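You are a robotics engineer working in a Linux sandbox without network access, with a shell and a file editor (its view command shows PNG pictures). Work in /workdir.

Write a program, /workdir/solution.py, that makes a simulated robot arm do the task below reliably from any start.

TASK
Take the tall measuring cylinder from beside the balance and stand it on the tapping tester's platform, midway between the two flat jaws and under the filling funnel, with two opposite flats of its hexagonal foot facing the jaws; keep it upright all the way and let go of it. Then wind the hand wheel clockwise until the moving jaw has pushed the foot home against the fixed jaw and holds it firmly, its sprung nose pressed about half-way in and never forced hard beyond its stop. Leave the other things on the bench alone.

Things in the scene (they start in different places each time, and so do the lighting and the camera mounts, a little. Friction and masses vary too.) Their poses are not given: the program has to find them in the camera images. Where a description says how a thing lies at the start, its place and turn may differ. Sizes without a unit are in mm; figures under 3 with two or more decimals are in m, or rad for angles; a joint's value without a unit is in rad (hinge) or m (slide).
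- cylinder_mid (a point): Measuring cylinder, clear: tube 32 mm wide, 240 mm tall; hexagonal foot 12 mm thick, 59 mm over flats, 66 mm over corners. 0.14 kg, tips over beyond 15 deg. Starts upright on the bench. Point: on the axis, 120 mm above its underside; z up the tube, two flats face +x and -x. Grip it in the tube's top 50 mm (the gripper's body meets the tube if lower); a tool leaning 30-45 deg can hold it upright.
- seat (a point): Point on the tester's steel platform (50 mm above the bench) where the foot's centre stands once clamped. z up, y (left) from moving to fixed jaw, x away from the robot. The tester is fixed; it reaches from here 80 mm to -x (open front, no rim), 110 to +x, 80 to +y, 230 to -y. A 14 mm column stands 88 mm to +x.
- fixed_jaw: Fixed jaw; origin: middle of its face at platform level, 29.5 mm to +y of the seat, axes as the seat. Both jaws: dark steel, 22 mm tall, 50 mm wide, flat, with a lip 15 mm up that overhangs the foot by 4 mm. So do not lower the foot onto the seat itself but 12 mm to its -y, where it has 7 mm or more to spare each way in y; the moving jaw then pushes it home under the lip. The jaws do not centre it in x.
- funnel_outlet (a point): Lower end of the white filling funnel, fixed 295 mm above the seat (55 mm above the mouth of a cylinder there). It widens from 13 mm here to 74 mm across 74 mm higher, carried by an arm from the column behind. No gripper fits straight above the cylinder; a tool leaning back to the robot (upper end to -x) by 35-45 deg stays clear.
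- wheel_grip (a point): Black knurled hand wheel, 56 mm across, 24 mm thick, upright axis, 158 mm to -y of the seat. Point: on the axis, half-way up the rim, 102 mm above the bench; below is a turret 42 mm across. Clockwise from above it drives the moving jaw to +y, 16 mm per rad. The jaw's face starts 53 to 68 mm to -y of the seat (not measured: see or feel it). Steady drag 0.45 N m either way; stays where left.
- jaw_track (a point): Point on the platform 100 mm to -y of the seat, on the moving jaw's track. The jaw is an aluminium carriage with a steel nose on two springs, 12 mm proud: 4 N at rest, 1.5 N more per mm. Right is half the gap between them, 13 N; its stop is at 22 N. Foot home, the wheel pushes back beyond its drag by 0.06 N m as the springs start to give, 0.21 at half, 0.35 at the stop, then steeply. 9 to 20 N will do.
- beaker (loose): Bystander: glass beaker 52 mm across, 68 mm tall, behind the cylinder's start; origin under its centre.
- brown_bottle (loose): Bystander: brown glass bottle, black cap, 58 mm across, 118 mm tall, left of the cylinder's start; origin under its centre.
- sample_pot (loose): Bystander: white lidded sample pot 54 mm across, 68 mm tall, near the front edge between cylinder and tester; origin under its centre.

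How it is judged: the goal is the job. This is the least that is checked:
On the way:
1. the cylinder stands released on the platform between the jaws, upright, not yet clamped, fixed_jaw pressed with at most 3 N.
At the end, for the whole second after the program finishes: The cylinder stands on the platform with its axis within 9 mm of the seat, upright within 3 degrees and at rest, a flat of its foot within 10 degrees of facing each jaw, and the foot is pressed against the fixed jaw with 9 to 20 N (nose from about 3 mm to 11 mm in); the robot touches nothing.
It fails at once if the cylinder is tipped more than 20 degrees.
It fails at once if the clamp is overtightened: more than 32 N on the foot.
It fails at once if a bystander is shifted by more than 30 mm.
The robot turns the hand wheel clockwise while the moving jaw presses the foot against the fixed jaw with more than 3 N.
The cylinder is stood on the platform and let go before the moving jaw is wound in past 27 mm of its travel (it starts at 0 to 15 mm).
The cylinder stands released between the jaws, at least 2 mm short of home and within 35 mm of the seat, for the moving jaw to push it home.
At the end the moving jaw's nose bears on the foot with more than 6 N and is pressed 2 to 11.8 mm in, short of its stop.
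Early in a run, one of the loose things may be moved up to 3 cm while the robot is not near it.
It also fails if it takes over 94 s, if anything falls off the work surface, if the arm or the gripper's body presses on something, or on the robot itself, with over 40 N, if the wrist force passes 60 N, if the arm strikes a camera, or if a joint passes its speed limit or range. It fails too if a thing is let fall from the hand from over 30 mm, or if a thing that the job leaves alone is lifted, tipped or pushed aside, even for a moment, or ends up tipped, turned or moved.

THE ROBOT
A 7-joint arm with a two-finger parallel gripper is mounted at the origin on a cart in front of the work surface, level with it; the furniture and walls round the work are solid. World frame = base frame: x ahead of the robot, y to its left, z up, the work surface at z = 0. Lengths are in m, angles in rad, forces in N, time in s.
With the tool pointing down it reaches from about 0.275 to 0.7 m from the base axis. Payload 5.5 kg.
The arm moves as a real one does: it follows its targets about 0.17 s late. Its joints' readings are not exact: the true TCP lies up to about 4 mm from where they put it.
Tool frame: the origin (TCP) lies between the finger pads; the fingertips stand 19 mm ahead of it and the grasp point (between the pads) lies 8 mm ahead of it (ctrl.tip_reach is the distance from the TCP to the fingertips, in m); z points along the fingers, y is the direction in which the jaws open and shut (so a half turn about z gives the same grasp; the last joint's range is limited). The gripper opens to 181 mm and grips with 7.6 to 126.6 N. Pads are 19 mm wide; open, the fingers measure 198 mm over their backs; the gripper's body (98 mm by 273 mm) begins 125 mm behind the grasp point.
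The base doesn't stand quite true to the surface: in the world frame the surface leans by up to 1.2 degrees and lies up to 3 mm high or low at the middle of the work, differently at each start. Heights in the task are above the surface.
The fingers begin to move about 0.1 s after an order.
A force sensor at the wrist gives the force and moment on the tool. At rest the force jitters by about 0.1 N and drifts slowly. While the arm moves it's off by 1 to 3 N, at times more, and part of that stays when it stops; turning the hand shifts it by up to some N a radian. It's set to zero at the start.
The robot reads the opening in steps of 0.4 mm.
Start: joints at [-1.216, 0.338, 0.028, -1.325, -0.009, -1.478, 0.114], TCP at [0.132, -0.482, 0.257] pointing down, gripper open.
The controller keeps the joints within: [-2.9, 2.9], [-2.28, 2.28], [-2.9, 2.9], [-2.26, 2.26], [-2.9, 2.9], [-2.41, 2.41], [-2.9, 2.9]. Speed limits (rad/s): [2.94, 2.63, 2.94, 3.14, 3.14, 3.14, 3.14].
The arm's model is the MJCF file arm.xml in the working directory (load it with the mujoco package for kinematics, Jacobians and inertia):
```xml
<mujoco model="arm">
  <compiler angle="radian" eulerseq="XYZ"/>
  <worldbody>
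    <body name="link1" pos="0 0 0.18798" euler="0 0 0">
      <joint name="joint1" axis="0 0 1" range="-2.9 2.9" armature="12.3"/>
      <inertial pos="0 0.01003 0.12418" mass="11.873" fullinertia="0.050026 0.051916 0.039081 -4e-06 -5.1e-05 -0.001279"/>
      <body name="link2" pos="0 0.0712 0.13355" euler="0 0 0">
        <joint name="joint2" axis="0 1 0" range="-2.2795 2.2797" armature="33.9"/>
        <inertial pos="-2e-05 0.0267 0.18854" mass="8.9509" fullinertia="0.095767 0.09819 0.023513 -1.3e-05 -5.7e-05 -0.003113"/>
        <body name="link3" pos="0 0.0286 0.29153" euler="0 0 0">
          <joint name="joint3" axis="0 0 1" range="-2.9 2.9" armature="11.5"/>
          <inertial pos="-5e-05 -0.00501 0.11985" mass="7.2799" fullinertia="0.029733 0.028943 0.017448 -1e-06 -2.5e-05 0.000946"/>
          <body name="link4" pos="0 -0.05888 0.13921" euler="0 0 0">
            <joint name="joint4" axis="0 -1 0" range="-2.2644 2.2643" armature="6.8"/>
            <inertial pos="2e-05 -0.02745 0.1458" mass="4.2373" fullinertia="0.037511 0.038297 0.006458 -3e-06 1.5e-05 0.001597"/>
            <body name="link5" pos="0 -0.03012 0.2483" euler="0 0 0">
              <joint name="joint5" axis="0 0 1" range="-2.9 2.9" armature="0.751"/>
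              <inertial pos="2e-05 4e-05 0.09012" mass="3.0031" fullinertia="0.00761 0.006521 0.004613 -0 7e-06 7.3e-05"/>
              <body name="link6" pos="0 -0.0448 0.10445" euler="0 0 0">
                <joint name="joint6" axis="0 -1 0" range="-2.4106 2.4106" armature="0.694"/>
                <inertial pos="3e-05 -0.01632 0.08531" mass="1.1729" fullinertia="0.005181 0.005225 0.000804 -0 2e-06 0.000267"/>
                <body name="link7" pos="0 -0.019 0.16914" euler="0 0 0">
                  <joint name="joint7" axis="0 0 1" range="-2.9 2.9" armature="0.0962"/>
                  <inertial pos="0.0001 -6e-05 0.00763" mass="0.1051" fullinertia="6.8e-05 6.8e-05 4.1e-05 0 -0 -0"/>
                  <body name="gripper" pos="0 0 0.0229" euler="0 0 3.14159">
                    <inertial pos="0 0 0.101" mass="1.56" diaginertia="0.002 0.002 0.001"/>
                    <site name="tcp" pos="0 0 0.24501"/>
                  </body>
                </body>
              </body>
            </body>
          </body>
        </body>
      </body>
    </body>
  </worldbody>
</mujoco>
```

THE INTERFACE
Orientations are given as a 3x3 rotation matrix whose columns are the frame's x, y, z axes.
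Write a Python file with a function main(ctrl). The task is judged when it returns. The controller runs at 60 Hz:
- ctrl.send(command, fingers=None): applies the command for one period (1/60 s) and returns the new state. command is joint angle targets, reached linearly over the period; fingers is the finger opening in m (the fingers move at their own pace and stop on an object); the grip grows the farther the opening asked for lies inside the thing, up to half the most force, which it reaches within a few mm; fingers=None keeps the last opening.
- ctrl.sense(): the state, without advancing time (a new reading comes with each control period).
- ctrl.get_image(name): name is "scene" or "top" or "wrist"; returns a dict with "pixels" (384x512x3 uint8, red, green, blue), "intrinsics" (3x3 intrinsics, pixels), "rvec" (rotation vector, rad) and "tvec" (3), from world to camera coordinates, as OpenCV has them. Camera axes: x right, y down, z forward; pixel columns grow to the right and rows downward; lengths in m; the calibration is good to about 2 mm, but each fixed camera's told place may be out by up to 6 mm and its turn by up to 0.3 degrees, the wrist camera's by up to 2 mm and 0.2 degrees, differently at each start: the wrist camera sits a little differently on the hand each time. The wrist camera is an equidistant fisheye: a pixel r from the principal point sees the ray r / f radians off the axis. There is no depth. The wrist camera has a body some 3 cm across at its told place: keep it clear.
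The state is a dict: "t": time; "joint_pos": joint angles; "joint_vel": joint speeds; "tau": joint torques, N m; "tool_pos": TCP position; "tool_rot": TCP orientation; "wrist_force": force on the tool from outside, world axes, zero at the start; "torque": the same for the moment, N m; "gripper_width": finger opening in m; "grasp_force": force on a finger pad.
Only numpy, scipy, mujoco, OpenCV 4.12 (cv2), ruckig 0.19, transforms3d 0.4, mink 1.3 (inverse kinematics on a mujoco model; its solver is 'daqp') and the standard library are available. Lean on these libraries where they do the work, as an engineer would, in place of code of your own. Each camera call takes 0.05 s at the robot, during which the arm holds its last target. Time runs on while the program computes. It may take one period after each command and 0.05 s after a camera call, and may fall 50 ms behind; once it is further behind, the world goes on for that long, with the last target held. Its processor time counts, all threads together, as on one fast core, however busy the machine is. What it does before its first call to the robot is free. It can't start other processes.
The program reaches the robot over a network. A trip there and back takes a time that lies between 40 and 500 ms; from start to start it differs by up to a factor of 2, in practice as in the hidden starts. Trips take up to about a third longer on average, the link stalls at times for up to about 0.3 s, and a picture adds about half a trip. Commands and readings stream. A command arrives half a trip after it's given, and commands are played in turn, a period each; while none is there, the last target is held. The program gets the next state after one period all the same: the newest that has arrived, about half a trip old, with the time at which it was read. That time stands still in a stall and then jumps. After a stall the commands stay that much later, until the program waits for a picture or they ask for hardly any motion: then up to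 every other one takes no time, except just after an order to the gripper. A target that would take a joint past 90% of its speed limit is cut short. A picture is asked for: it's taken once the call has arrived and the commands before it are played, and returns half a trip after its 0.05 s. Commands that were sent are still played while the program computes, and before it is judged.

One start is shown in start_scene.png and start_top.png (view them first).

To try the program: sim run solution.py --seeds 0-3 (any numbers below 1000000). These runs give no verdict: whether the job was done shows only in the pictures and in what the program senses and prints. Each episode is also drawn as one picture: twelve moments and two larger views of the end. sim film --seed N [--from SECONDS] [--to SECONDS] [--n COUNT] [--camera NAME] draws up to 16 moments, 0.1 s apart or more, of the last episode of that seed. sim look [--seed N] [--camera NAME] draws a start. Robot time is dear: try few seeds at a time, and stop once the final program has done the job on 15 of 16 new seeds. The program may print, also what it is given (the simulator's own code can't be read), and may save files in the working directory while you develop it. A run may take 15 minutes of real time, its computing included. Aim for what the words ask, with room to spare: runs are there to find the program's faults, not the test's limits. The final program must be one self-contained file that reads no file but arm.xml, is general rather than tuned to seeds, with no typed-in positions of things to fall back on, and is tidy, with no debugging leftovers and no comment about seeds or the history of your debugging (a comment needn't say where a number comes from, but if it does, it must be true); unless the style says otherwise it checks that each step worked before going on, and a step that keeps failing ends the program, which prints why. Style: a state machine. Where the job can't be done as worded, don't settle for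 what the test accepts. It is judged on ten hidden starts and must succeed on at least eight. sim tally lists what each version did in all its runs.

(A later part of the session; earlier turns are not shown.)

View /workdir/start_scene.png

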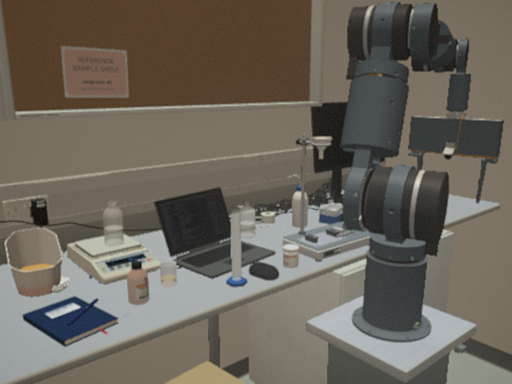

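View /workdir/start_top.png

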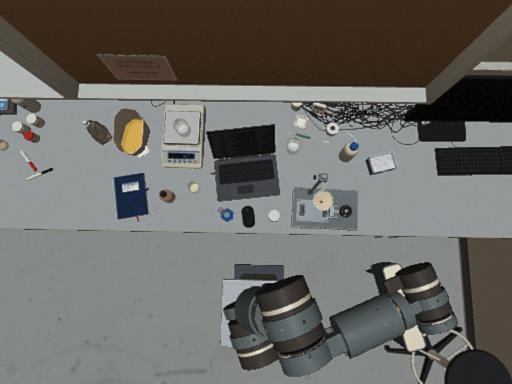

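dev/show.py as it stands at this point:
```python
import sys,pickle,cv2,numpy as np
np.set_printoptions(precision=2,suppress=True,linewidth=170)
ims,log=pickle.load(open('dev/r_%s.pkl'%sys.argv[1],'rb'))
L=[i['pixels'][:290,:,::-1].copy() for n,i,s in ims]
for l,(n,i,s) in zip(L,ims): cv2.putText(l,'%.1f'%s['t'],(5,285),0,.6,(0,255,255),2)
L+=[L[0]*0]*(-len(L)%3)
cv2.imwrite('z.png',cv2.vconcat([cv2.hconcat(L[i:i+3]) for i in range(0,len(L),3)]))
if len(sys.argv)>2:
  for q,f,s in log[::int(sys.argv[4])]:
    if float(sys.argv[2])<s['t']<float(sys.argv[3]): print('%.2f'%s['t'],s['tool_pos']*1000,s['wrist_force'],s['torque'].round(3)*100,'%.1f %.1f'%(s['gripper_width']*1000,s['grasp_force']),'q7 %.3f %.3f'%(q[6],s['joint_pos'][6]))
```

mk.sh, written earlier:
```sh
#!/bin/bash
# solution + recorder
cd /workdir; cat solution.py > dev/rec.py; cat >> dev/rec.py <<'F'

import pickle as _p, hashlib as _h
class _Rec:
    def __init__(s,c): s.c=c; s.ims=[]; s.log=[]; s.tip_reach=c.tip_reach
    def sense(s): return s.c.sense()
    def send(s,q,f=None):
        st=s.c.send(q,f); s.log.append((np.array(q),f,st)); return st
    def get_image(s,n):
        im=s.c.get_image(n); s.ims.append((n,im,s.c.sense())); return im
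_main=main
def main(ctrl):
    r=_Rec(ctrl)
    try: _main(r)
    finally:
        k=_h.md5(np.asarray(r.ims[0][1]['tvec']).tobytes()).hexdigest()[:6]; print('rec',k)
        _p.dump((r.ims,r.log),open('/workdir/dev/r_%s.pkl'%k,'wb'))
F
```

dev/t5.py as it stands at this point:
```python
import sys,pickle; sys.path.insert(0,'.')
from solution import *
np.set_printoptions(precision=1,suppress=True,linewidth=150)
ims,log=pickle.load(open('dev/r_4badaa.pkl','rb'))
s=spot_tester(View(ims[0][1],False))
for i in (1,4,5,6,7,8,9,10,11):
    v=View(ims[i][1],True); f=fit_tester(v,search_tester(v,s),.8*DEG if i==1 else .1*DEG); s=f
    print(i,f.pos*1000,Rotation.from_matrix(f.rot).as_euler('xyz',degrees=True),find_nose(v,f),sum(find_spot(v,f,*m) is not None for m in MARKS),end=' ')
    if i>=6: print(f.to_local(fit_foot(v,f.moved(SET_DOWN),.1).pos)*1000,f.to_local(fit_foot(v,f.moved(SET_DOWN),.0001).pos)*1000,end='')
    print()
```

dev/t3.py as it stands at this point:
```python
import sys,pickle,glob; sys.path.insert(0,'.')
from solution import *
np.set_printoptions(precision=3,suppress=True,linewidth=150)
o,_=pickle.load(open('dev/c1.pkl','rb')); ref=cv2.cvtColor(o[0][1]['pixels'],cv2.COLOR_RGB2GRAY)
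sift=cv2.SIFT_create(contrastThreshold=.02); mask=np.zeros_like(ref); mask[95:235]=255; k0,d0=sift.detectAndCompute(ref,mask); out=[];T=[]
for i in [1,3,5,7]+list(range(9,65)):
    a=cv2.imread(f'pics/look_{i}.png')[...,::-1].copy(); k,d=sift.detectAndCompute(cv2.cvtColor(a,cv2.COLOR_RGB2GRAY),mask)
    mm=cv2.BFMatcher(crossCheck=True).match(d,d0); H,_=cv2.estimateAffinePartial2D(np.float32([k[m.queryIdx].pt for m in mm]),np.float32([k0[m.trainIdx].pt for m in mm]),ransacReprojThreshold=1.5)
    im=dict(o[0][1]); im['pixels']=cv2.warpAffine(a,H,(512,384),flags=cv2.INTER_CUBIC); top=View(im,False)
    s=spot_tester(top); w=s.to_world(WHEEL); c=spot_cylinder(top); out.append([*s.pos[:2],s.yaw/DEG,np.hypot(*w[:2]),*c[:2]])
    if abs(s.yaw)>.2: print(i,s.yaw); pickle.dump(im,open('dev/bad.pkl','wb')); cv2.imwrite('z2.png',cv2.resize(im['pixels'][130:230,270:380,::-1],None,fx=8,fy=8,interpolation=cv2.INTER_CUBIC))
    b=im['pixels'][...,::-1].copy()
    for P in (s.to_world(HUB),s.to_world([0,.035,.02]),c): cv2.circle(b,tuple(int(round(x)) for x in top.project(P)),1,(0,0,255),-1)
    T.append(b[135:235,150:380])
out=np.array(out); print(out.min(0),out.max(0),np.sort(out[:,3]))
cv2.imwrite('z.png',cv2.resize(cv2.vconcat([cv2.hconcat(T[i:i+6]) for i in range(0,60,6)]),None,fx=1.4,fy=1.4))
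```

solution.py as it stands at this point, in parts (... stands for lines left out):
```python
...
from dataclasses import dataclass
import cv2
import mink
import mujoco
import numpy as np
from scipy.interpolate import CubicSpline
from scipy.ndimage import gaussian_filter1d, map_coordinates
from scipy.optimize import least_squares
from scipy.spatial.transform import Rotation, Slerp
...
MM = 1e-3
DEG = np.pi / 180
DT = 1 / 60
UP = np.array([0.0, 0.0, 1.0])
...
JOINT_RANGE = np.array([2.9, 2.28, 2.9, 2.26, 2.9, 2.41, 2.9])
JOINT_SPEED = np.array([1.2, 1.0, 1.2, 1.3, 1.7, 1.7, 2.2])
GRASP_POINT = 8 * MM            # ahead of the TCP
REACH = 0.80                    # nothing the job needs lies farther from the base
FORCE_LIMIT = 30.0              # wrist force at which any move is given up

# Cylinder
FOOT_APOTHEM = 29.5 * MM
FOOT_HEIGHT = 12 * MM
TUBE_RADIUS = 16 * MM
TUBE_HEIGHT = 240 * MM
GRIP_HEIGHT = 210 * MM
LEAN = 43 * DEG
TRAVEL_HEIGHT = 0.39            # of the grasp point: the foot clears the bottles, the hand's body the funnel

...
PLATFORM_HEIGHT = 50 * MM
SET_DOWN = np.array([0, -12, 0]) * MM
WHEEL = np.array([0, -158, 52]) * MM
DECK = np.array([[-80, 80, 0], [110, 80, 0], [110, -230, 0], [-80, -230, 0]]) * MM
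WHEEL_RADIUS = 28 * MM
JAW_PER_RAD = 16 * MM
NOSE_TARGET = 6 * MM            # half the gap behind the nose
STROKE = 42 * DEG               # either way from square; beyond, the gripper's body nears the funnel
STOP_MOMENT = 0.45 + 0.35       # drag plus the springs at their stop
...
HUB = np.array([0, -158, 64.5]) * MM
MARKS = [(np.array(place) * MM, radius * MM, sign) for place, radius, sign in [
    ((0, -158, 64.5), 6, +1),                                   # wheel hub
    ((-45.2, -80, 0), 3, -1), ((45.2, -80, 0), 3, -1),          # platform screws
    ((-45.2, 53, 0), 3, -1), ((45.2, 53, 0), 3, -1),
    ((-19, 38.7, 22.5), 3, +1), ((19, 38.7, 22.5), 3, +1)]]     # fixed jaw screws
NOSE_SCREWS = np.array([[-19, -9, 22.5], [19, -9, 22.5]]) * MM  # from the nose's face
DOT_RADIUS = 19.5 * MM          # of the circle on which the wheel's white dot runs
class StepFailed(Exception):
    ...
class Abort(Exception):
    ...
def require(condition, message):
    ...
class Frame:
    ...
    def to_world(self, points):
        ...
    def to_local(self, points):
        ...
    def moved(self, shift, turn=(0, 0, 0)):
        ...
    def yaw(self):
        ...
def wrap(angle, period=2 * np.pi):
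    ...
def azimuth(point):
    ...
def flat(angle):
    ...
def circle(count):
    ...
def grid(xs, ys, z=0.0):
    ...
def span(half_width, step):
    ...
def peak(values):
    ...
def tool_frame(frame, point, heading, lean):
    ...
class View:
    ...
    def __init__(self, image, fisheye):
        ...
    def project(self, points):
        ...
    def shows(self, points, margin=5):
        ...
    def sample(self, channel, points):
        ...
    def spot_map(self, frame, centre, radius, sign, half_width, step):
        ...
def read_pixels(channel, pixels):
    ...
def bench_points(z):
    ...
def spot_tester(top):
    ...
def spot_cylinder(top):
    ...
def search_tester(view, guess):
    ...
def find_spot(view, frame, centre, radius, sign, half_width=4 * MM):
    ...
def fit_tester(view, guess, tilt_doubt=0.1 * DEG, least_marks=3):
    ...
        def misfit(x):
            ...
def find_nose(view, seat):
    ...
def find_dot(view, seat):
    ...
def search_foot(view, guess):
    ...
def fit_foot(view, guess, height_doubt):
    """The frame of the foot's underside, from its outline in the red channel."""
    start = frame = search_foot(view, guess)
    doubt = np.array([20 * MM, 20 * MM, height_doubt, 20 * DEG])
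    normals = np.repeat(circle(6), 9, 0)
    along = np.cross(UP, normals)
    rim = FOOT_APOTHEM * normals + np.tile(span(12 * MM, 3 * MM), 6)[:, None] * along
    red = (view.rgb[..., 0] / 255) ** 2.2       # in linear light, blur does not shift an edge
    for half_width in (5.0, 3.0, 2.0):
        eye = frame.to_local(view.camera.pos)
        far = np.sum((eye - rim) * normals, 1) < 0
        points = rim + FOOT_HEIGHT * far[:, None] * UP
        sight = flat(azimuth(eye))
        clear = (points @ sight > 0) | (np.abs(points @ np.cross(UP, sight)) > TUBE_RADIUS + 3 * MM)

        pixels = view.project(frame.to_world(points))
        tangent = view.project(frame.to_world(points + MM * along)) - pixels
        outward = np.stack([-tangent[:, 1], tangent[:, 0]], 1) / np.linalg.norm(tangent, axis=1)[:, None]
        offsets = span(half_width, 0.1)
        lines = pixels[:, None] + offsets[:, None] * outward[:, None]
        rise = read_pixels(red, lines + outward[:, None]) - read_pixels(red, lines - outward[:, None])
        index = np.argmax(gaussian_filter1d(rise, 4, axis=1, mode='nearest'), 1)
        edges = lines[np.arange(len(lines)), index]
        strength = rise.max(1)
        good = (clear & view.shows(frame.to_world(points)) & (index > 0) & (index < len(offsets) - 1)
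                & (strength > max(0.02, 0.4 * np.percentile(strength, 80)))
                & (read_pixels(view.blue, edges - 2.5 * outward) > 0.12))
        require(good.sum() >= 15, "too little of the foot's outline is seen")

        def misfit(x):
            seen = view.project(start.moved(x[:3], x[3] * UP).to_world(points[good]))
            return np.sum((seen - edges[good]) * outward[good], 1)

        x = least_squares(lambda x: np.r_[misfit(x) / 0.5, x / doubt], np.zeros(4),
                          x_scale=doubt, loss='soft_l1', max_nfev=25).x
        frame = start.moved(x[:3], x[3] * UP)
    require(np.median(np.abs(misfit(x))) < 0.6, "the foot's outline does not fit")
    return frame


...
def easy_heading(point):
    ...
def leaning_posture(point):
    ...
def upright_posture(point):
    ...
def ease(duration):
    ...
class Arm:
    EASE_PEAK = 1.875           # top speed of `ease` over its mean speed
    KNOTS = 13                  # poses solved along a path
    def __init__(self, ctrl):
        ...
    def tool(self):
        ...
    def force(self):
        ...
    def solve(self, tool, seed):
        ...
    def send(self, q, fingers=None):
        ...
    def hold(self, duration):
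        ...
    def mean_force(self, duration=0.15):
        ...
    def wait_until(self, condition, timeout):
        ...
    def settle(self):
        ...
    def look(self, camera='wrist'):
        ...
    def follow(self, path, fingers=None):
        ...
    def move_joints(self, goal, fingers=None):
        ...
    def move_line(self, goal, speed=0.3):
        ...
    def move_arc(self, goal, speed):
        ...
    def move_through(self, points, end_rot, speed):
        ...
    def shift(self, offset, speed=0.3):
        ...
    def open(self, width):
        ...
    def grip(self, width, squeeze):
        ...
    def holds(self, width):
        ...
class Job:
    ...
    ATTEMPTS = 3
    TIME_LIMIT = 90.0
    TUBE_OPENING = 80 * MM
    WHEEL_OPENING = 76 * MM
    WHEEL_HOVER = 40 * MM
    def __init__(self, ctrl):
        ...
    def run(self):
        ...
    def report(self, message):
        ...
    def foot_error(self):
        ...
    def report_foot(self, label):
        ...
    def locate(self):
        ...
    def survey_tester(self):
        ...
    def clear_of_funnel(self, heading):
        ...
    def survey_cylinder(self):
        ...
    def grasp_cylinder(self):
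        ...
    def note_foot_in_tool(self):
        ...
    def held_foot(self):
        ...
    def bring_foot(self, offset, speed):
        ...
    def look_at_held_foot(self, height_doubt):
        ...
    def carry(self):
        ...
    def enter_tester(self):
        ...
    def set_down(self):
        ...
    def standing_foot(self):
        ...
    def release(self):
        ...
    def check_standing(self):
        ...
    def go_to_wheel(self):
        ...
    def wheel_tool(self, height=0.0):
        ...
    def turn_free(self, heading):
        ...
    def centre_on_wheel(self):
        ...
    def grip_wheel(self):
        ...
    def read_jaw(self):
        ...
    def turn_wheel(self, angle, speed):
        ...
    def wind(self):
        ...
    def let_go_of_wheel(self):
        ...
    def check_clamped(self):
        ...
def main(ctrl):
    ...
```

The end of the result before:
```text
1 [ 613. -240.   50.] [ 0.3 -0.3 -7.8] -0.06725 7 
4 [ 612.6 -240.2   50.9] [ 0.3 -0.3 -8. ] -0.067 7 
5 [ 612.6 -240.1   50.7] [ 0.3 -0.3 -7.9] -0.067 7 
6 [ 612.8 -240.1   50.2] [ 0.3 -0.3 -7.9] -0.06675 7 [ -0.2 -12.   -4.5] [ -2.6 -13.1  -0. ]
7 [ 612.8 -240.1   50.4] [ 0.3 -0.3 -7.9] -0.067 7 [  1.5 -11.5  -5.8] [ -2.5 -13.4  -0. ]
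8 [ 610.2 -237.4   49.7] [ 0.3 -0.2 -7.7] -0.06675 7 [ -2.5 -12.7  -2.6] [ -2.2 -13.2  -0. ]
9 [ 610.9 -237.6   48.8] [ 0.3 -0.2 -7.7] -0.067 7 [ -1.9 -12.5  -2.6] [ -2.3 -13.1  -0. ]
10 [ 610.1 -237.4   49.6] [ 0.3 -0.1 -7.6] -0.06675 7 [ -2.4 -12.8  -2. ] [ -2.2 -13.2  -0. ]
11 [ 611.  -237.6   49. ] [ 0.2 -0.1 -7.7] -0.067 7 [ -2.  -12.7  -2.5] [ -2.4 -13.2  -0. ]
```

```bash
cd /workdir; cat > dev/t6.py <<'E'
import sys,pickle; sys.path.insert(0,'.')
import solution as S
from solution import *
np.set_printoptions(precision=1,suppress=True,linewidth=150)
ims,log=pickle.load(open('dev/r_4badaa.pkl','rb')); o,_=pickle.load(open('dev/c1.pkl','rb'))
s=spot_tester(View(ims[0][1],False))
for im in [ims[1][1],ims[7][1],ims[8][1],ims[9][1],o[2][1],o[3][1],o[5][1]]:
    v=View(im,True); f=fit_tester(v,search_tester(v,s),.8*DEG); g=(v.grey/255)**2.2
    def e(c,ax,w=.005,l=.008):
        n=np.eye(3)[ax]; t=np.eye(3)[1-ax]; d=span(w,.0001); P=np.array(c)*MM+d[:,None,None]*n+span(l,.001)[:,None]*t
        if not v.shows(f.to_world(P)).all(): return np.nan
        p=gaussian_filter1d(v.sample(g,f.to_world(P)).mean(1),7,order=1); return c[ax]+d[np.abs(p).argmax()]*1000
    print(np.array([e((-80,-120,0),0),e((110,-110,0),0),e((30,80,0),1),e((-40,-230,0),1),e((-25,38,22),0,.003,.002),e((25,33,22),0,.003,.002),e((0,25.5,22),1,.004),e((0,45.5,22),1,.004),e((-52,-40,0),0),e((52,-40,0),0),e((-35,60,0),1),e((-40,-87,0),1,l=.004)]))
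v=View(ims[6][1],True); f=fit_tester(v,search_tester(v,s))
for ap in (.0295,.0292,.0290):
  for h in (.012,.011):
    S.FOOT_APOTHEM=ap;S.FOOT_HEIGHT=h
    print(ap,h,[ (lambda v:(lambda f:f.to_local(fit_foot(v,f.moved(SET_DOWN),.1).pos)*1000)(fit_tester(v,search_tester(v,f))))(View(ims[i][1],True)) for i in (6,7,8,9)])
E
python dev/t6.py
```

```text
[ -81.7  106.8   77.7 -228.9  -23.2   24.2   26.1   45.3  -52.    51.3   61.2  -88.4]
[ -81.4  107.6   78.  -228.8  -23.3   24.2   22.4   45.7  -52.2   51.8   61.1  -88.4]
[ -77.8  108.3   78.3 -227.8  -25.1   26.3   22.6   46.   -51.6   51.6   61.2  -88.2]
[ -79.6  107.3   78.3 -227.6  -26.6   25.    22.4   45.9  -51.4   51.5   61.4  -88.2]
[ -81.3  106.9    nan -227.6  -23.1   25.3   23.     nan  -51.1   51.8    nan  -88.3]
[ -79.6  107.2    nan -227.2    nan   25.1   23.2    nan  -51.4   51.4    nan  -87.9]
[ -81.8  106.9    nan -227.   -23.2   25.1   23.8   46.1  -51.5   51.5   61.6  -87.9]
0.0295 0.012 [array([ -0.2, -12. ,  -4.5]), array([  1.4, -11.6,  -5.4]), array([ -2.5, -12.7,  -2.7]), array([ -2. , -12.5,  -2.8])]
0.0295 0.011 [array([ -1.3, -12.5,  -2.1]), array([ -0.6, -12.4,  -2.4]), array([ -2.4, -12.9,  -1.3]), array([ -2.2, -12.9,  -1.2])]
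0.0292 0.012 [array([ -2. , -12.8,  -1.5]), array([ -1.1, -12.6,  -2.3]), array([ -2. , -13.6,   0.5]), array([ -2.5, -13.5,   0.4])]
0.0292 0.011 [array([ -3.1, -13.3,   0.8]), array([ -3.2, -13.5,   0.9]), array([ -1.9, -13.8,   1.9]), array([ -2.7, -13.8,   1.9])]
0.029 0.012 [array([ -3.2, -13.4,   0.5]), array([ -2.8, -13.4,  -0.2]), array([ -1.7, -14.1,   2.7]), array([ -2.9, -14.2,   2.6])]
0.029 0.011 [array([ -4.5, -13.9,   2.9]), array([ -4.8, -14.2,   2.9]), array([ -1.6, -14.3,   3.9]), array([ -3.1, -14.5,   4. ])]
```

```bash
cd /workdir; python - <<'E'
s=open('solution.py').read()
def rep(a,b):
    global s
    assert s.count(a)==1,a
    s=s.replace(a,b)
rep("FOOT_HEIGHT = 12","OUTLINE_APOTHEM = 29.1 * MM     # as the foot's outline measures in wrist pictures\nFOOT_HEIGHT = 12")
rep("rim = FOOT_APOTHEM * normals","rim = OUTLINE_APOTHEM * normals")
open('solution.py','w').write(s)
E
dev/mk.sh; sim run dev/rec.py --seeds 0;  python dev/show.py 4badaa 33 60 6
```

View /workdir/z.png

```text
seed 0: ran (49.75 s, 0.42 s of it while the program computed)
  peaks (forces smoothed over 0.04 s; joint_speed as a share of its limit): {'wrist_N': 14.37, 'joint_speed': 0.68}
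  printed:
      2.5 s  seat at [ 0.613 -0.24   0.05 ], turned -7.8 deg
      8.1 s  cylinder at [0.585 0.261 0.006]
     16.4 s  before the jaws: foot at [-49.4 -11.   33.2] mm from the seat, turned 0.3 deg
     18.9 s  between the jaws: foot at [  0.3 -12.2   7.6] mm from the seat, turned -0.2 deg
     23.0 s  set down: foot at [ -0.5 -12.6  -0. ] mm from the seat, turned 0.1 deg
     24.7 s  released: foot at [ -0.5 -12.7  -0.1] mm from the seat, turned 0.3 deg
     32.7 s  jaw at -67.0 mm; wheel [-2.   2.7] mounting [-0.5 -0.2] -1.4
     38.9 s  jaw at -43.5 mm, nose 0.4 mm in
     44.3 s  jaw at -28.5 mm, nose 2.6 mm in
     45.9 s  jaw at -28.5 mm, nose 5.9 mm in
     48.3 s  jaw at -28.5 mm, nose 5.9 mm in
     48.3 s  clamped: foot at [0.4 0.1 0.2] mm from the seat, turned -0.4 deg
    rec 4badaa
seed 0 drawn, picture: /workdir/pics/film_5_0.png
1 run
33.02 [ 591.06 -396.56  151.29] [-0.23 -2.19 -0.07] [-6.6  2.9  2.1] 76.1 0.0 q7 -2.688 -2.688
33.12 [ 592.07 -397.15  151.6 ] [ 0.36 -1.75  1.4 ] [-7.1  1.4  1.7] 76.1 0.0 q7 -2.687 -2.688
33.21 [ 592.48 -397.38  146.65] [ 1.16 -1.68  0.84] [-8.3  0.1  1.7] 76.1 0.0 q7 -2.687 -2.688
33.32 [ 590.62 -396.3   136.39] [ 0.34 -2.04  0.25] [-6.2  2.9  2.3] 76.1 0.0 q7 -2.687 -2.688
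33.42 [ 589.54 -395.67  126.93] [-0.24 -2.33  0.19] [-6.9  3.3  2.1] 76.1 0.0 q7 -2.686 -2.688
33.52 [ 588.93 -395.32  118.74] [-0.47 -2.16 -0.03] [-6.7  1.7  1.7] 76.1 0.0 q7 -2.686 -2.688
33.62 [ 588.39 -395.01  113.15] [ 0.33 -1.74 -0.53] [-6.8  2.5  1.9] 76.1 0.0 q7 -2.686 -2.688
33.72 [ 588.4  -395.02  110.85] [ 0.13 -1.98 -0.01] [-6.5  1.7  1.6] 76.1 0.0 q7 -2.686 -2.688
33.82 [ 588.69 -395.19  110.35] [ 0.33 -2.16  0.31] [-7.2  1.9  1.6] 76.1 0.0 q7 -2.686 -2.688
33.92 [ 588.74 -395.2   110.16] [-0.21 -2.6   0.43] [-10.1   4.    2.8] 76.1 0.0 q7 -2.686 -2.687
34.02 [ 588.96 -394.74  110.03] [-0.24 -2.12  0.47] [-7.7  2.   2.1] 76.1 0.0 q7 -2.686 -2.687
34.12 [ 589.19 -394.28  109.95] [ 0.07 -2.08  0.27] [-7.4  2.   1.5] 76.1 0.0 q7 -2.686 -2.687
34.22 [ 589.31 -394.04  109.91] [-0.14 -2.09  0.16] [-7.1  1.6  1.8] 76.1 0.0 q7 -2.686 -2.686
34.32 [ 589.34 -393.94  109.89] [ 0.01 -2.2  -0.  ] [-6.4  2.4  2.3] 76.1 0.0 q7 -2.686 -2.686
34.42 [ 589.35 -393.92  109.88] [-0.16 -2.2   0.28] [-7.3  2.4  2.3] 76.1 0.0 q7 -2.686 -2.686
34.52 [ 589.34 -393.91  109.87] [ 0.08 -2.19  0.21] [-6.7  2.9  1.7] 76.1 0.0 q7 -2.686 -2.686
34.62 [ 589.34 -393.91  109.89] [-0.07 -2.11 -0.04] [-6.7  1.5  2.5] 76.1 0.0 q7 -2.686 -2.686
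34.72 [ 589.43 -393.97  110.26] [-0.03 -2.2   0.44] [-7.5  1.9  2. ] 76.1 0.0 q7 -2.686 -2.686
34.82 [ 589.48 -393.99  110.44] [-0.08 -2.15  0.17] [-7.2  2.8  2.4] 75.8 0.0 q7 -2.686 -2.686
34.92 [ 589.48 -393.99  110.45] [ 0.06 -2.1   0.22] [-6.2  1.9  2. ] 60.8 0.0 q7 -2.686 -2.686
35.02 [ 589.27 -394.13  110.45] [-8.82 -7.19 -0.38] [-141.8  242.5   17.8] 55.5 63.3 q7 -2.686 -2.686
35.12 [ 589.27 -394.13  110.45] [-8.91 -7.54 -0.27] [-159.4  253.5   17.3] 55.5 63.3 q7 -2.686 -2.686
35.22 [ 589.27 -394.13  110.45] [-9.04 -7.33 -0.31] [-151.5  248.4   17.6] 55.5 63.3 q7 -2.686 -2.686
35.32 [ 589.27 -394.13  110.45] [-8.95 -7.38 -0.35] [-152.5  248.7   17.4] 55.5 63.3 q7 -2.686 -2.686
35.42 [ 589.27 -394.13  110.45] [-9.05 -7.32 -0.22] [-152.5  249.3   17.8] 55.5 63.3 q7 -2.684 -2.686
35.52 [ 589.27 -394.13  110.45] [-9.02 -7.35 -0.24] [-152.7  249.    17.7] 55.5 63.3 q7 -2.678 -2.686
35.62 [ 589.27 -394.13  110.45] [-9.16 -7.51 -0.21] [-156.3  249.8   49.2] 55.5 63.3 q7 -2.665 -2.685
35.72 [ 589.27 -394.13  110.45] [-9.12 -7.44 -0.33] [-156.1  249.4   48.9] 55.5 63.3 q7 -2.646 -2.679
35.82 [ 589.27 -394.13  110.45] [-9.03 -7.39 -0.4 ] [-156.   248.3   50.2] 55.5 63.3 q7 -2.617 -2.667
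35.92 [ 589.28 -394.13  110.45] [-9.06 -7.43  0.01] [-156.1  245.1   50.1] 55.5 63.3 q7 -2.580 -2.648
36.02 [ 589.28 -394.13  110.45] [-8.74 -7.7  -0.1 ] [-155.9  239.9   50.8] 55.5 63.3 q7 -2.534 -2.621
36.12 [ 589.29 -394.12  110.45] [-8.69 -7.5  -0.1 ] [-153.8  234.1   51.1] 55.5 63.3 q7 -2.480 -2.586
36.22 [ 589.29 -394.12  110.45] [-8.58 -7.7  -0.46] [-152.3  225.    51.8] 55.5 63.3 q7 -2.417 -2.542
36.32 [ 589.3  -394.12  110.45] [-7.64 -7.68 -0.37] [-151.7  217.2   51.4] 55.5 63.3 q7 -2.346 -2.489
36.42 [ 589.31 -394.12  110.45] [-7.92 -6.72 -0.67] [-153.3  206.2   51. ] 55.5 63.3 q7 -2.270 -2.428
36.52 [ 589.32 -394.11  110.45] [-5.97 -7.51 -0.85] [-152.8  192.2   50.3] 55.5 63.3 q7 -2.187 -2.359
36.62 [ 589.33 -394.11  110.45] [-6.4  -6.73 -0.56] [-154.7  177.3   51.2] 55.5 63.3 q7 -2.101 -2.284
36.72 [ 589.35 -394.11  110.45] [-5.78 -7.52 -1.03] [-158.5  161.4   50.8] 55.5 63.3 q7 -2.013 -2.203
36.82 [ 589.36 -394.11  110.45] [-4.86 -7.86 -1.07] [-162.5  142.2   50.4] 55.5 63.3 q7 -1.923 -2.118
36.92 [ 589.38 -394.12  110.46] [-3.8  -7.3  -1.39] [-169.   124.3   50. ] 55.5 63.3 q7 -1.834 -2.031
37.02 [ 589.39 -394.12  110.46] [-2.7  -8.03 -1.24] [-176.2  105.5   49.6] 55.5 63.3 q7 -1.747 -1.942
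37.12 [ 589.4  -394.12  110.46] [-3.   -8.59 -1.76] [-185.8   86.8   49.2] 55.5 63.3 q7 -1.664 -1.853
37.22 [ 589.42 -394.13  110.46] [-1.92 -9.34 -1.69] [-197.5   67.1   48.5] 55.5 63.3 q7 -1.585 -1.766
37.32 [ 589.44 -394.15  110.46] [-3.67 -7.84 -1.46] [-166.9  110.4   48.7] 55.5 63.3 q7 -1.512 -1.682
37.42 [ 589.46 -394.15  110.46] [-2.88 -7.86 -1.52] [-177.7   94.8   47.3] 55.5 63.3 q7 -1.447 -1.603
37.52 [ 589.47 -394.16  110.46] [-2.61 -9.   -2.17] [-191.    79.5   47.5] 55.5 63.3 q7 -1.389 -1.530
37.62 [ 589.47 -394.17  110.46] [-2.28 -9.08 -2.55] [-203.6   65.    46.7] 55.5 63.3 q7 -1.340 -1.463
37.72 [ 589.48 -394.17  110.46] [-1.85 -9.48 -2.14] [-213.7   53.4   46.5] 55.5 63.3 q7 -1.300 -1.404
37.82 [ 589.5  -394.19  110.46] [-3.93 -7.94 -1.59] [-180.4  105.2   46. ] 55.5 63.3 q7 -1.269 -1.354
37.92 [ 589.51 -394.2   110.46] [-3.67 -8.54 -1.4 ] [-189.9   98.    46.1] 55.5 63.3 q7 -1.247 -1.312
38.02 [ 589.51 -394.2   110.46] [-3.53 -8.39 -1.9 ] [-197.6   92.5   45.6] 55.5 63.3 q7 -1.232 -1.279
38.12 [ 589.51 -394.2   110.46] [-3.4  -8.88 -1.91] [-203.1   87.    44.3] 55.5 63.3 q7 -1.224 -1.255
38.22 [ 589.51 -394.21  110.46] [-3.02 -9.19 -1.84] [-205.6   84.    45.5] 55.5 63.3 q7 -1.221 -1.238
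38.32 [ 589.51 -394.21  110.46] [-2.87 -8.84 -1.91] [-208.7   82.8   45.6] 55.5 63.3 q7 -1.220 -1.228
38.42 [ 589.51 -394.21  110.46] [-2.89 -9.12 -1.88] [-209.9   82.1   45.1] 55.5 63.3 q7 -1.220 -1.224
38.52 [ 589.51 -394.21  110.46] [-2.93 -9.11 -2.04] [-209.5   81.7   46. ] 55.5 63.3 q7 -1.220 -1.222
38.62 [ 589.52 -394.21  110.46] [-2.89 -9.04 -1.98] [-209.9   81.3   45.3] 55.5 63.3 q7 -1.220 -1.221
38.72 [ 589.51 -394.21  110.46] [-2.9  -8.87 -1.89] [-209.9   81.6   46. ] 55.5 63.3 q7 -1.220 -1.221
38.95 [ 589.52 -394.21  110.46] [-2.79 -8.96 -2.07] [-209.    81.8   46.7] 55.5 63.3 q7 -1.220 -1.221
39.05 [ 589.62 -394.01  110.45] [-1.18 -1.43  0.59] [-8.   6.4  1.6] 58.1 0.0 q7 -1.220 -1.220
39.15 [ 589.62 -394.01  110.45] [-1.31 -0.94  0.14] [-2.7  3.9  0.5] 72.4 0.0 q7 -1.220 -1.220
39.25 [ 589.62 -394.02  110.45] [-1.41 -1.25  0.23] [-4.8  6.3  1.9] 75.4 0.0 q7 -1.227 -1.220
39.35 [ 589.62 -394.02  110.45] [-1.32 -1.23  0.15] [-3.9  5.8  2. ] 76.1 0.0 q7 -1.267 -1.220
39.45 [ 589.62 -394.01  110.45] [-1.72 -1.31  0.45] [-4.   5.6  1.1] 76.1 0.0 q7 -1.357 -1.228
39.55 [ 589.62 -394.01  110.45] [-1.23 -1.27 -0.27] [-2.9  5.2 -0.1] 76.1 0.0 q7 -1.499 -1.268
39.65 [ 589.62 -394.01  110.45] [-0.84 -0.99  0.14] [-3.8  4.6 -0. ] 76.1 0.0 q7 -1.686 -1.352
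39.75 [ 589.62 -394.02  110.45] [-1.32 -2.3   0.01] [-4.5  5.1  0.6] 76.1 0.0 q7 -1.898 -1.484
39.85 [ 589.62 -394.01  110.45] [-1.02 -2.35  0.24] [-4.5  5.4  0.6] 76.1 0.0 q7 -2.117 -1.658
39.95 [ 589.62 -394.02  110.45] [-0.97 -1.67 -0.04] [-6.1  3.7  2.4] 76.1 0.0 q7 -2.318 -1.860
40.05 [ 589.62 -394.01  110.45] [-1.3  -0.92  0.06] [-5.9  4.4  2.1] 76.1 0.0 q7 -2.484 -2.071
40.15 [ 589.62 -394.01  110.45] [-0.9  -2.07 -0.12] [-6.6  2.4  3. ] 76.1 0.0 q7 -2.601 -2.269
40.25 [ 589.62 -394.02  110.45] [-1.09 -1.98  0.92] [-7.   2.8  2.8] 76.1 0.0 q7 -2.665 -2.436
40.35 [ 589.62 -394.01  110.45] [ 0.2  -2.17  0.13] [-7.   1.9  3.8] 76.1 0.0 q7 -2.685 -2.560
40.45 [ 589.62 -394.01  110.45] [ 0.12 -2.08 -0.08] [-7.1  3.2  3.7] 76.1 0.0 q7 -2.686 -2.634
40.55 [ 589.62 -394.01  110.45] [ 0.23 -2.09  0.29] [-7.4  1.7  3.1] 76.1 0.0 q7 -2.686 -2.668
40.65 [ 589.62 -394.01  110.45] [ 0.02 -2.19  0.33] [-7.2  2.3  1.9] 76.1 0.0 q7 -2.686 -2.680
40.75 [ 589.62 -394.02  110.45] [ 0.02 -2.17  0.27] [-5.9  2.5  2.5] 76.1 0.0 q7 -2.686 -2.684
40.85 [ 589.62 -394.01  110.45] [-0.12 -1.92  0.11] [-7.2  2.5  2.2] 76.1 0.0 q7 -2.686 -2.685
40.95 [ 589.62 -394.01  110.45] [-0.22 -2.05  0.13] [-6.6  2.5  1.3] 76.1 0.0 q7 -2.686 -2.686
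41.05 [ 589.62 -394.01  110.45] [ 0.02 -2.05  0.18] [-6.7  1.7  1.8] 76.1 0.0 q7 -2.686 -2.686
41.15 [ 589.62 -394.01  110.45] [-0.15 -1.88  0.35] [-7.9  2.4  1.7] 75.8 0.0 q7 -2.686 -2.686
41.25 [ 589.62 -394.02  110.45] [-0.07 -1.9   0.05] [-6.3  2.1  2.3] 60.8 0.0 q7 -2.686 -2.686
41.35 [ 589.3  -394.21  110.42] [-6.38 -7.6   2.82] [-153.8  174.6    6.2] 55.5 63.3 q7 -2.686 -2.686
41.45 [ 589.31 -394.21  110.42] [-6.55 -7.94  3.05] [-167.5  182.8    6.1] 55.5 63.3 q7 -2.686 -2.686
41.55 [ 589.3  -394.21  110.42] [-6.48 -7.55  2.91] [-158.1  176.8    7.3] 55.5 63.3 q7 -2.686 -2.686
41.65 [ 589.3  -394.21  110.42] [-6.5  -7.67  2.9 ] [-159.3  177.4    6.3] 55.5 63.3 q7 -2.686 -2.686
41.75 [ 589.3  -394.21  110.42] [-6.48 -7.49  2.86] [-159.5  176.6    6.6] 55.5 63.3 q7 -2.682 -2.686
41.85 [ 589.3  -394.21  110.43] [-6.64 -7.56  2.84] [-158.8  177.2    6.8] 55.5 63.3 q7 -2.670 -2.686
41.95 [ 589.3  -394.21  110.42] [-6.49 -7.86  2.92] [-160.4  178.8   23.1] 55.5 63.3 q7 -2.648 -2.686
42.05 [ 589.3  -394.21  110.42] [-6.31 -7.77  2.79] [-162.8  178.5   49. ] 55.5 63.3 q7 -2.613 -2.675
42.15 [ 589.31 -394.21  110.42] [-6.32 -7.81  2.91] [-164.9  178.1   51. ] 55.5 63.3 q7 -2.566 -2.654
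42.25 [ 589.31 -394.21  110.42] [-5.68 -8.    3.13] [-166.1  175.6   50.7] 55.5 63.3 q7 -2.506 -2.622
42.35 [ 589.31 -394.2   110.42] [-5.85 -8.04  2.56] [-166.9  170.5   52.6] 55.5 63.3 q7 -2.436 -2.577
42.45 [ 589.32 -394.2   110.42] [-6.18 -8.11  2.53] [-167.1  165.5   52.6] 55.5 63.3 q7 -2.356 -2.520
42.55 [ 589.33 -394.2   110.43] [-6.07 -7.92  2.85] [-167.8  158.3   51.8] 55.5 63.3 q7 -2.271 -2.452
42.65 [ 589.34 -394.2   110.43] [-4.99 -8.47  2.79] [-170.2  149.2   51.6] 55.5 63.3 q7 -2.182 -2.375
42.75 [ 589.34 -394.2   110.43] [-5.13 -7.72  2.32] [-171.8  140.    51.4] 55.5 63.3 q7 -2.092 -2.292
42.85 [ 589.35 -394.2   110.43] [-4.27 -7.61  2.34] [-176.   130.5   51.3] 55.5 63.3 q7 -2.005 -2.204
42.95 [ 589.36 -394.2   110.43] [-4.17 -7.61  2.16] [-180.1  121.    50.1] 55.5 63.3 q7 -1.923 -2.116
43.05 [ 589.37 -394.21  110.43] [-3.4  -7.62  2.29] [-184.5  110.5   49.3] 55.5 63.3 q7 -1.850 -2.029
43.15 [ 589.37 -394.21  110.43] [-3.17 -8.11  1.88] [-189.6  100.1   48.1] 55.5 63.3 q7 -1.786 -1.947
43.25 [ 589.38 -394.21  110.43] [-3.17 -8.78  2.05] [-194.3   91.9   47.2] 55.5 63.3 q7 -1.735 -1.873
43.35 [ 589.38 -394.21  110.43] [-2.9  -8.41  2.09] [-199.5   84.    46.3] 55.5 63.3 q7 -1.696 -1.808
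43.45 [ 589.39 -394.22  110.43] [-2.56 -8.8   1.61] [-205.4   77.7   52. ] 55.5 63.3 q7 -1.669 -1.755
43.55 [ 589.39 -394.22  110.43] [-2.55 -8.96  1.33] [-208.5   73.    53.4] 55.5 63.3 q7 -1.654 -1.713
43.65 [ 589.39 -394.22  110.43] [-2.3  -9.19  1.55] [-211.2   69.    54. ] 55.5 63.3 q7 -1.648 -1.684
43.75 [ 589.4  -394.22  110.43] [-2.63 -9.24  1.6 ] [-213.    67.6   54.6] 55.5 63.3 q7 -1.647 -1.667
43.85 [ 589.4  -394.22  110.43] [-2.31 -9.25  1.51] [-214.6   66.7   55.9] 55.5 63.3 q7 -1.647 -1.658
43.88 [ 589.4  -394.22  110.43] [-2.13 -9.48  1.54] [-213.2   65.6   55.4] 55.5 63.3 q7 -1.647 -1.657
44.05 [ 589.4  -394.22  110.43] [-2.22 -9.46  1.53] [-215.2   65.5   56.8] 55.5 63.3 q7 -1.647 -1.654
44.15 [ 589.4  -394.22  110.43] [-2.13 -9.35  1.47] [-214.7   65.3   57. ] 55.5 63.3 q7 -1.647 -1.653
44.38 [ 589.4  -394.22  110.43] [-2.12 -9.43  1.52] [-215.4   65.8   56.7] 55.5 63.3 q7 -1.646 -1.653
44.48 [ 589.4  -394.22  110.43] [-2.26 -9.21  1.56] [-214.8   65.2   57.6] 55.5 63.3 q7 -1.638 -1.653
44.58 [ 589.4  -394.22  110.43] [-2.19 -9.22  1.51] [-214.7   64.7   58.8] 55.5 63.3 q7 -1.618 -1.651
44.67 [ 589.4  -394.22  110.43] [-2.01 -9.5   1.43] [-215.2   65.2   60.3] 55.5 63.3 q7 -1.587 -1.643
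44.77 [ 589.4  -394.22  110.43] [-2.37 -9.42  1.2 ] [-218.2   63.2   61.2] 55.5 63.3 q7 -1.549 -1.624
44.88 [ 589.4  -394.22  110.43] [-2.   -9.63  1.31] [-221.2   58.7   61.7] 55.5 63.3 q7 -1.510 -1.596
44.98 [ 589.4  -394.23  110.43] [-1.52 -9.72  1.2 ] [-225.6   55.    62.2] 55.5 63.3 q7 -1.475 -1.561
45.08 [ 589.4  -394.23  110.44] [ -1.71 -10.16   1.68] [-228.2   52.1   61.1] 55.5 63.3 q7 -1.450 -1.524
45.17 [ 589.41 -394.23  110.44] [ -1.71 -10.23   1.41] [-233.1   47.6   62. ] 55.5 63.3 q7 -1.436 -1.490
45.27 [ 589.41 -394.23  110.44] [ -1.76 -10.04   1.12] [-235.8   45.1   61.4] 55.5 63.3 q7 -1.432 -1.464
45.35 [ 589.41 -394.24  110.44] [ -1.5  -10.24   1.11] [-236.7   43.8   62.1] 55.5 63.3 q7 -1.432 -1.451
45.48 [ 589.41 -394.24  110.43] [ -1.79 -10.19   0.92] [-238.7   42.7   63.4] 55.5 63.3 q7 -1.432 -1.441
45.58 [ 589.41 -394.24  110.44] [ -1.57 -10.29   0.99] [-239.2   41.8   64.1] 55.5 63.3 q7 -1.432 -1.439
45.67 [ 589.41 -394.24  110.44] [ -1.61 -10.2    1.16] [-239.3   42.    64.7] 55.5 63.3 q7 -1.432 -1.438
45.92 [ 589.41 -394.24  110.44] [ -1.54 -10.03   0.97] [-238.3   42.7   64.6] 55.5 63.3 q7 -1.432 -1.438
46.02 [ 589.41 -394.24  110.44] [ -1.41 -10.19   1.11] [-238.5   41.5   64.7] 55.5 63.3 q7 -1.432 -1.438
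46.12 [ 589.47 -394.02  110.38] [-0.99 -1.08  0.09] [1.3 1.4 2.3] 68.6 0.0 q7 -1.432 -1.435
46.22 [ 589.45 -394.05  110.39] [-0.95 -1.52  0.29] [-4.3  4.7  2.2] 75.0 0.0 q7 -1.432 -1.434
46.32 [ 589.45 -394.06  110.39] [-1.34 -1.81  0.13] [-5.7  6.2  2.4] 75.8 0.0 q7 -1.432 -1.433
46.42 [ 589.45 -394.06  110.39] [-1.4  -1.58  0.03] [-4.8  6.3  1.8] 76.1 0.0 q7 -1.432 -1.433
46.52 [ 587.96 -393.19  110.44] [-1.15 -0.99 -1.16] [-4.7  5.9  1.7] 76.1 0.0 q7 -1.431 -1.432
46.62 [ 586.61 -392.42  114.64] [-1.17 -1.73 -0.77] [-3.7  7.6  0.9] 76.1 0.0 q7 -1.431 -1.432
46.72 [ 587.96 -393.2   123.32] [-1.93 -1.2  -0.11] [-5.9  3.4  2.2] 76.1 0.0 q7 -1.431 -1.432
46.82 [ 588.72 -393.64  132.67] [-1.89 -1.57  0.2 ] [-5.5  4.9  1.8] 76.1 0.0 q7 -1.431 -1.432
46.92 [ 589.18 -393.9   140.97] [-1.01 -0.65  0.81] [-4.4  4.3  1.5] 76.1 0.0 q7 -1.431 -1.431
47.02 [ 589.46 -394.06  146.58] [-1.62 -1.63  0.56] [-5.2  4.6  2.2] 76.1 0.0 q7 -1.434 -1.431
47.12 [ 589.35 -394.    148.87] [-1.25 -1.53  0.31] [-4.7  4.7  2.3] 76.1 0.0 q7 -1.465 -1.431
47.22 [ 589.04 -393.82  149.34] [-0.98 -1.19 -0.29] [-3.7  6.1  0.5] 76.1 0.0 q7 -1.541 -1.434
47.32 [ 588.96 -393.77  149.48] [-0.8  -1.4  -0.08] [-4.9  4.9  0.2] 76.1 0.0 q7 -1.651 -1.467
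47.42 [ 588.96 -393.78  149.55] [-0.65 -1.22  0.4 ] [-4.9  5.2  0.6] 76.1 0.0 q7 -1.772 -1.536
47.52 [ 588.95 -393.77  149.56] [-1.27 -2.22 -0.36] [-5.6  5.1  2.2] 76.1 0.0 q7 -1.873 -1.635
47.62 [ 588.94 -393.77  149.56] [-1.41 -2.02 -0.15] [-5.8  4.7  2.3] 76.1 0.0 q7 -1.934 -1.746
47.72 [ 588.94 -393.77  149.57] [-0.76 -1.34 -0.12] [-6.8  4.3  3.5] 76.1 0.0 q7 -1.952 -1.843
47.82 [ 588.94 -393.77  149.57] [-0.38 -1.88 -0.08] [-6.5  4.4  3.3] 76.1 0.0 q7 -1.953 -1.907
47.92 [ 588.94 -393.77  149.57] [-0.36 -1.72 -0.13] [-7.1  4.5  3.7] 76.1 0.0 q7 -1.953 -1.937
48.02 [ 588.94 -393.77  149.57] [-0.62 -1.69  0.08] [-6.7  3.4  1.8] 76.1 0.0 q7 -1.953 -1.947
48.12 [ 588.94 -393.77  149.57] [-0.85 -1.85  0.  ] [-7.1  4.   2.1] 76.1 0.0 q7 -1.953 -1.951
```

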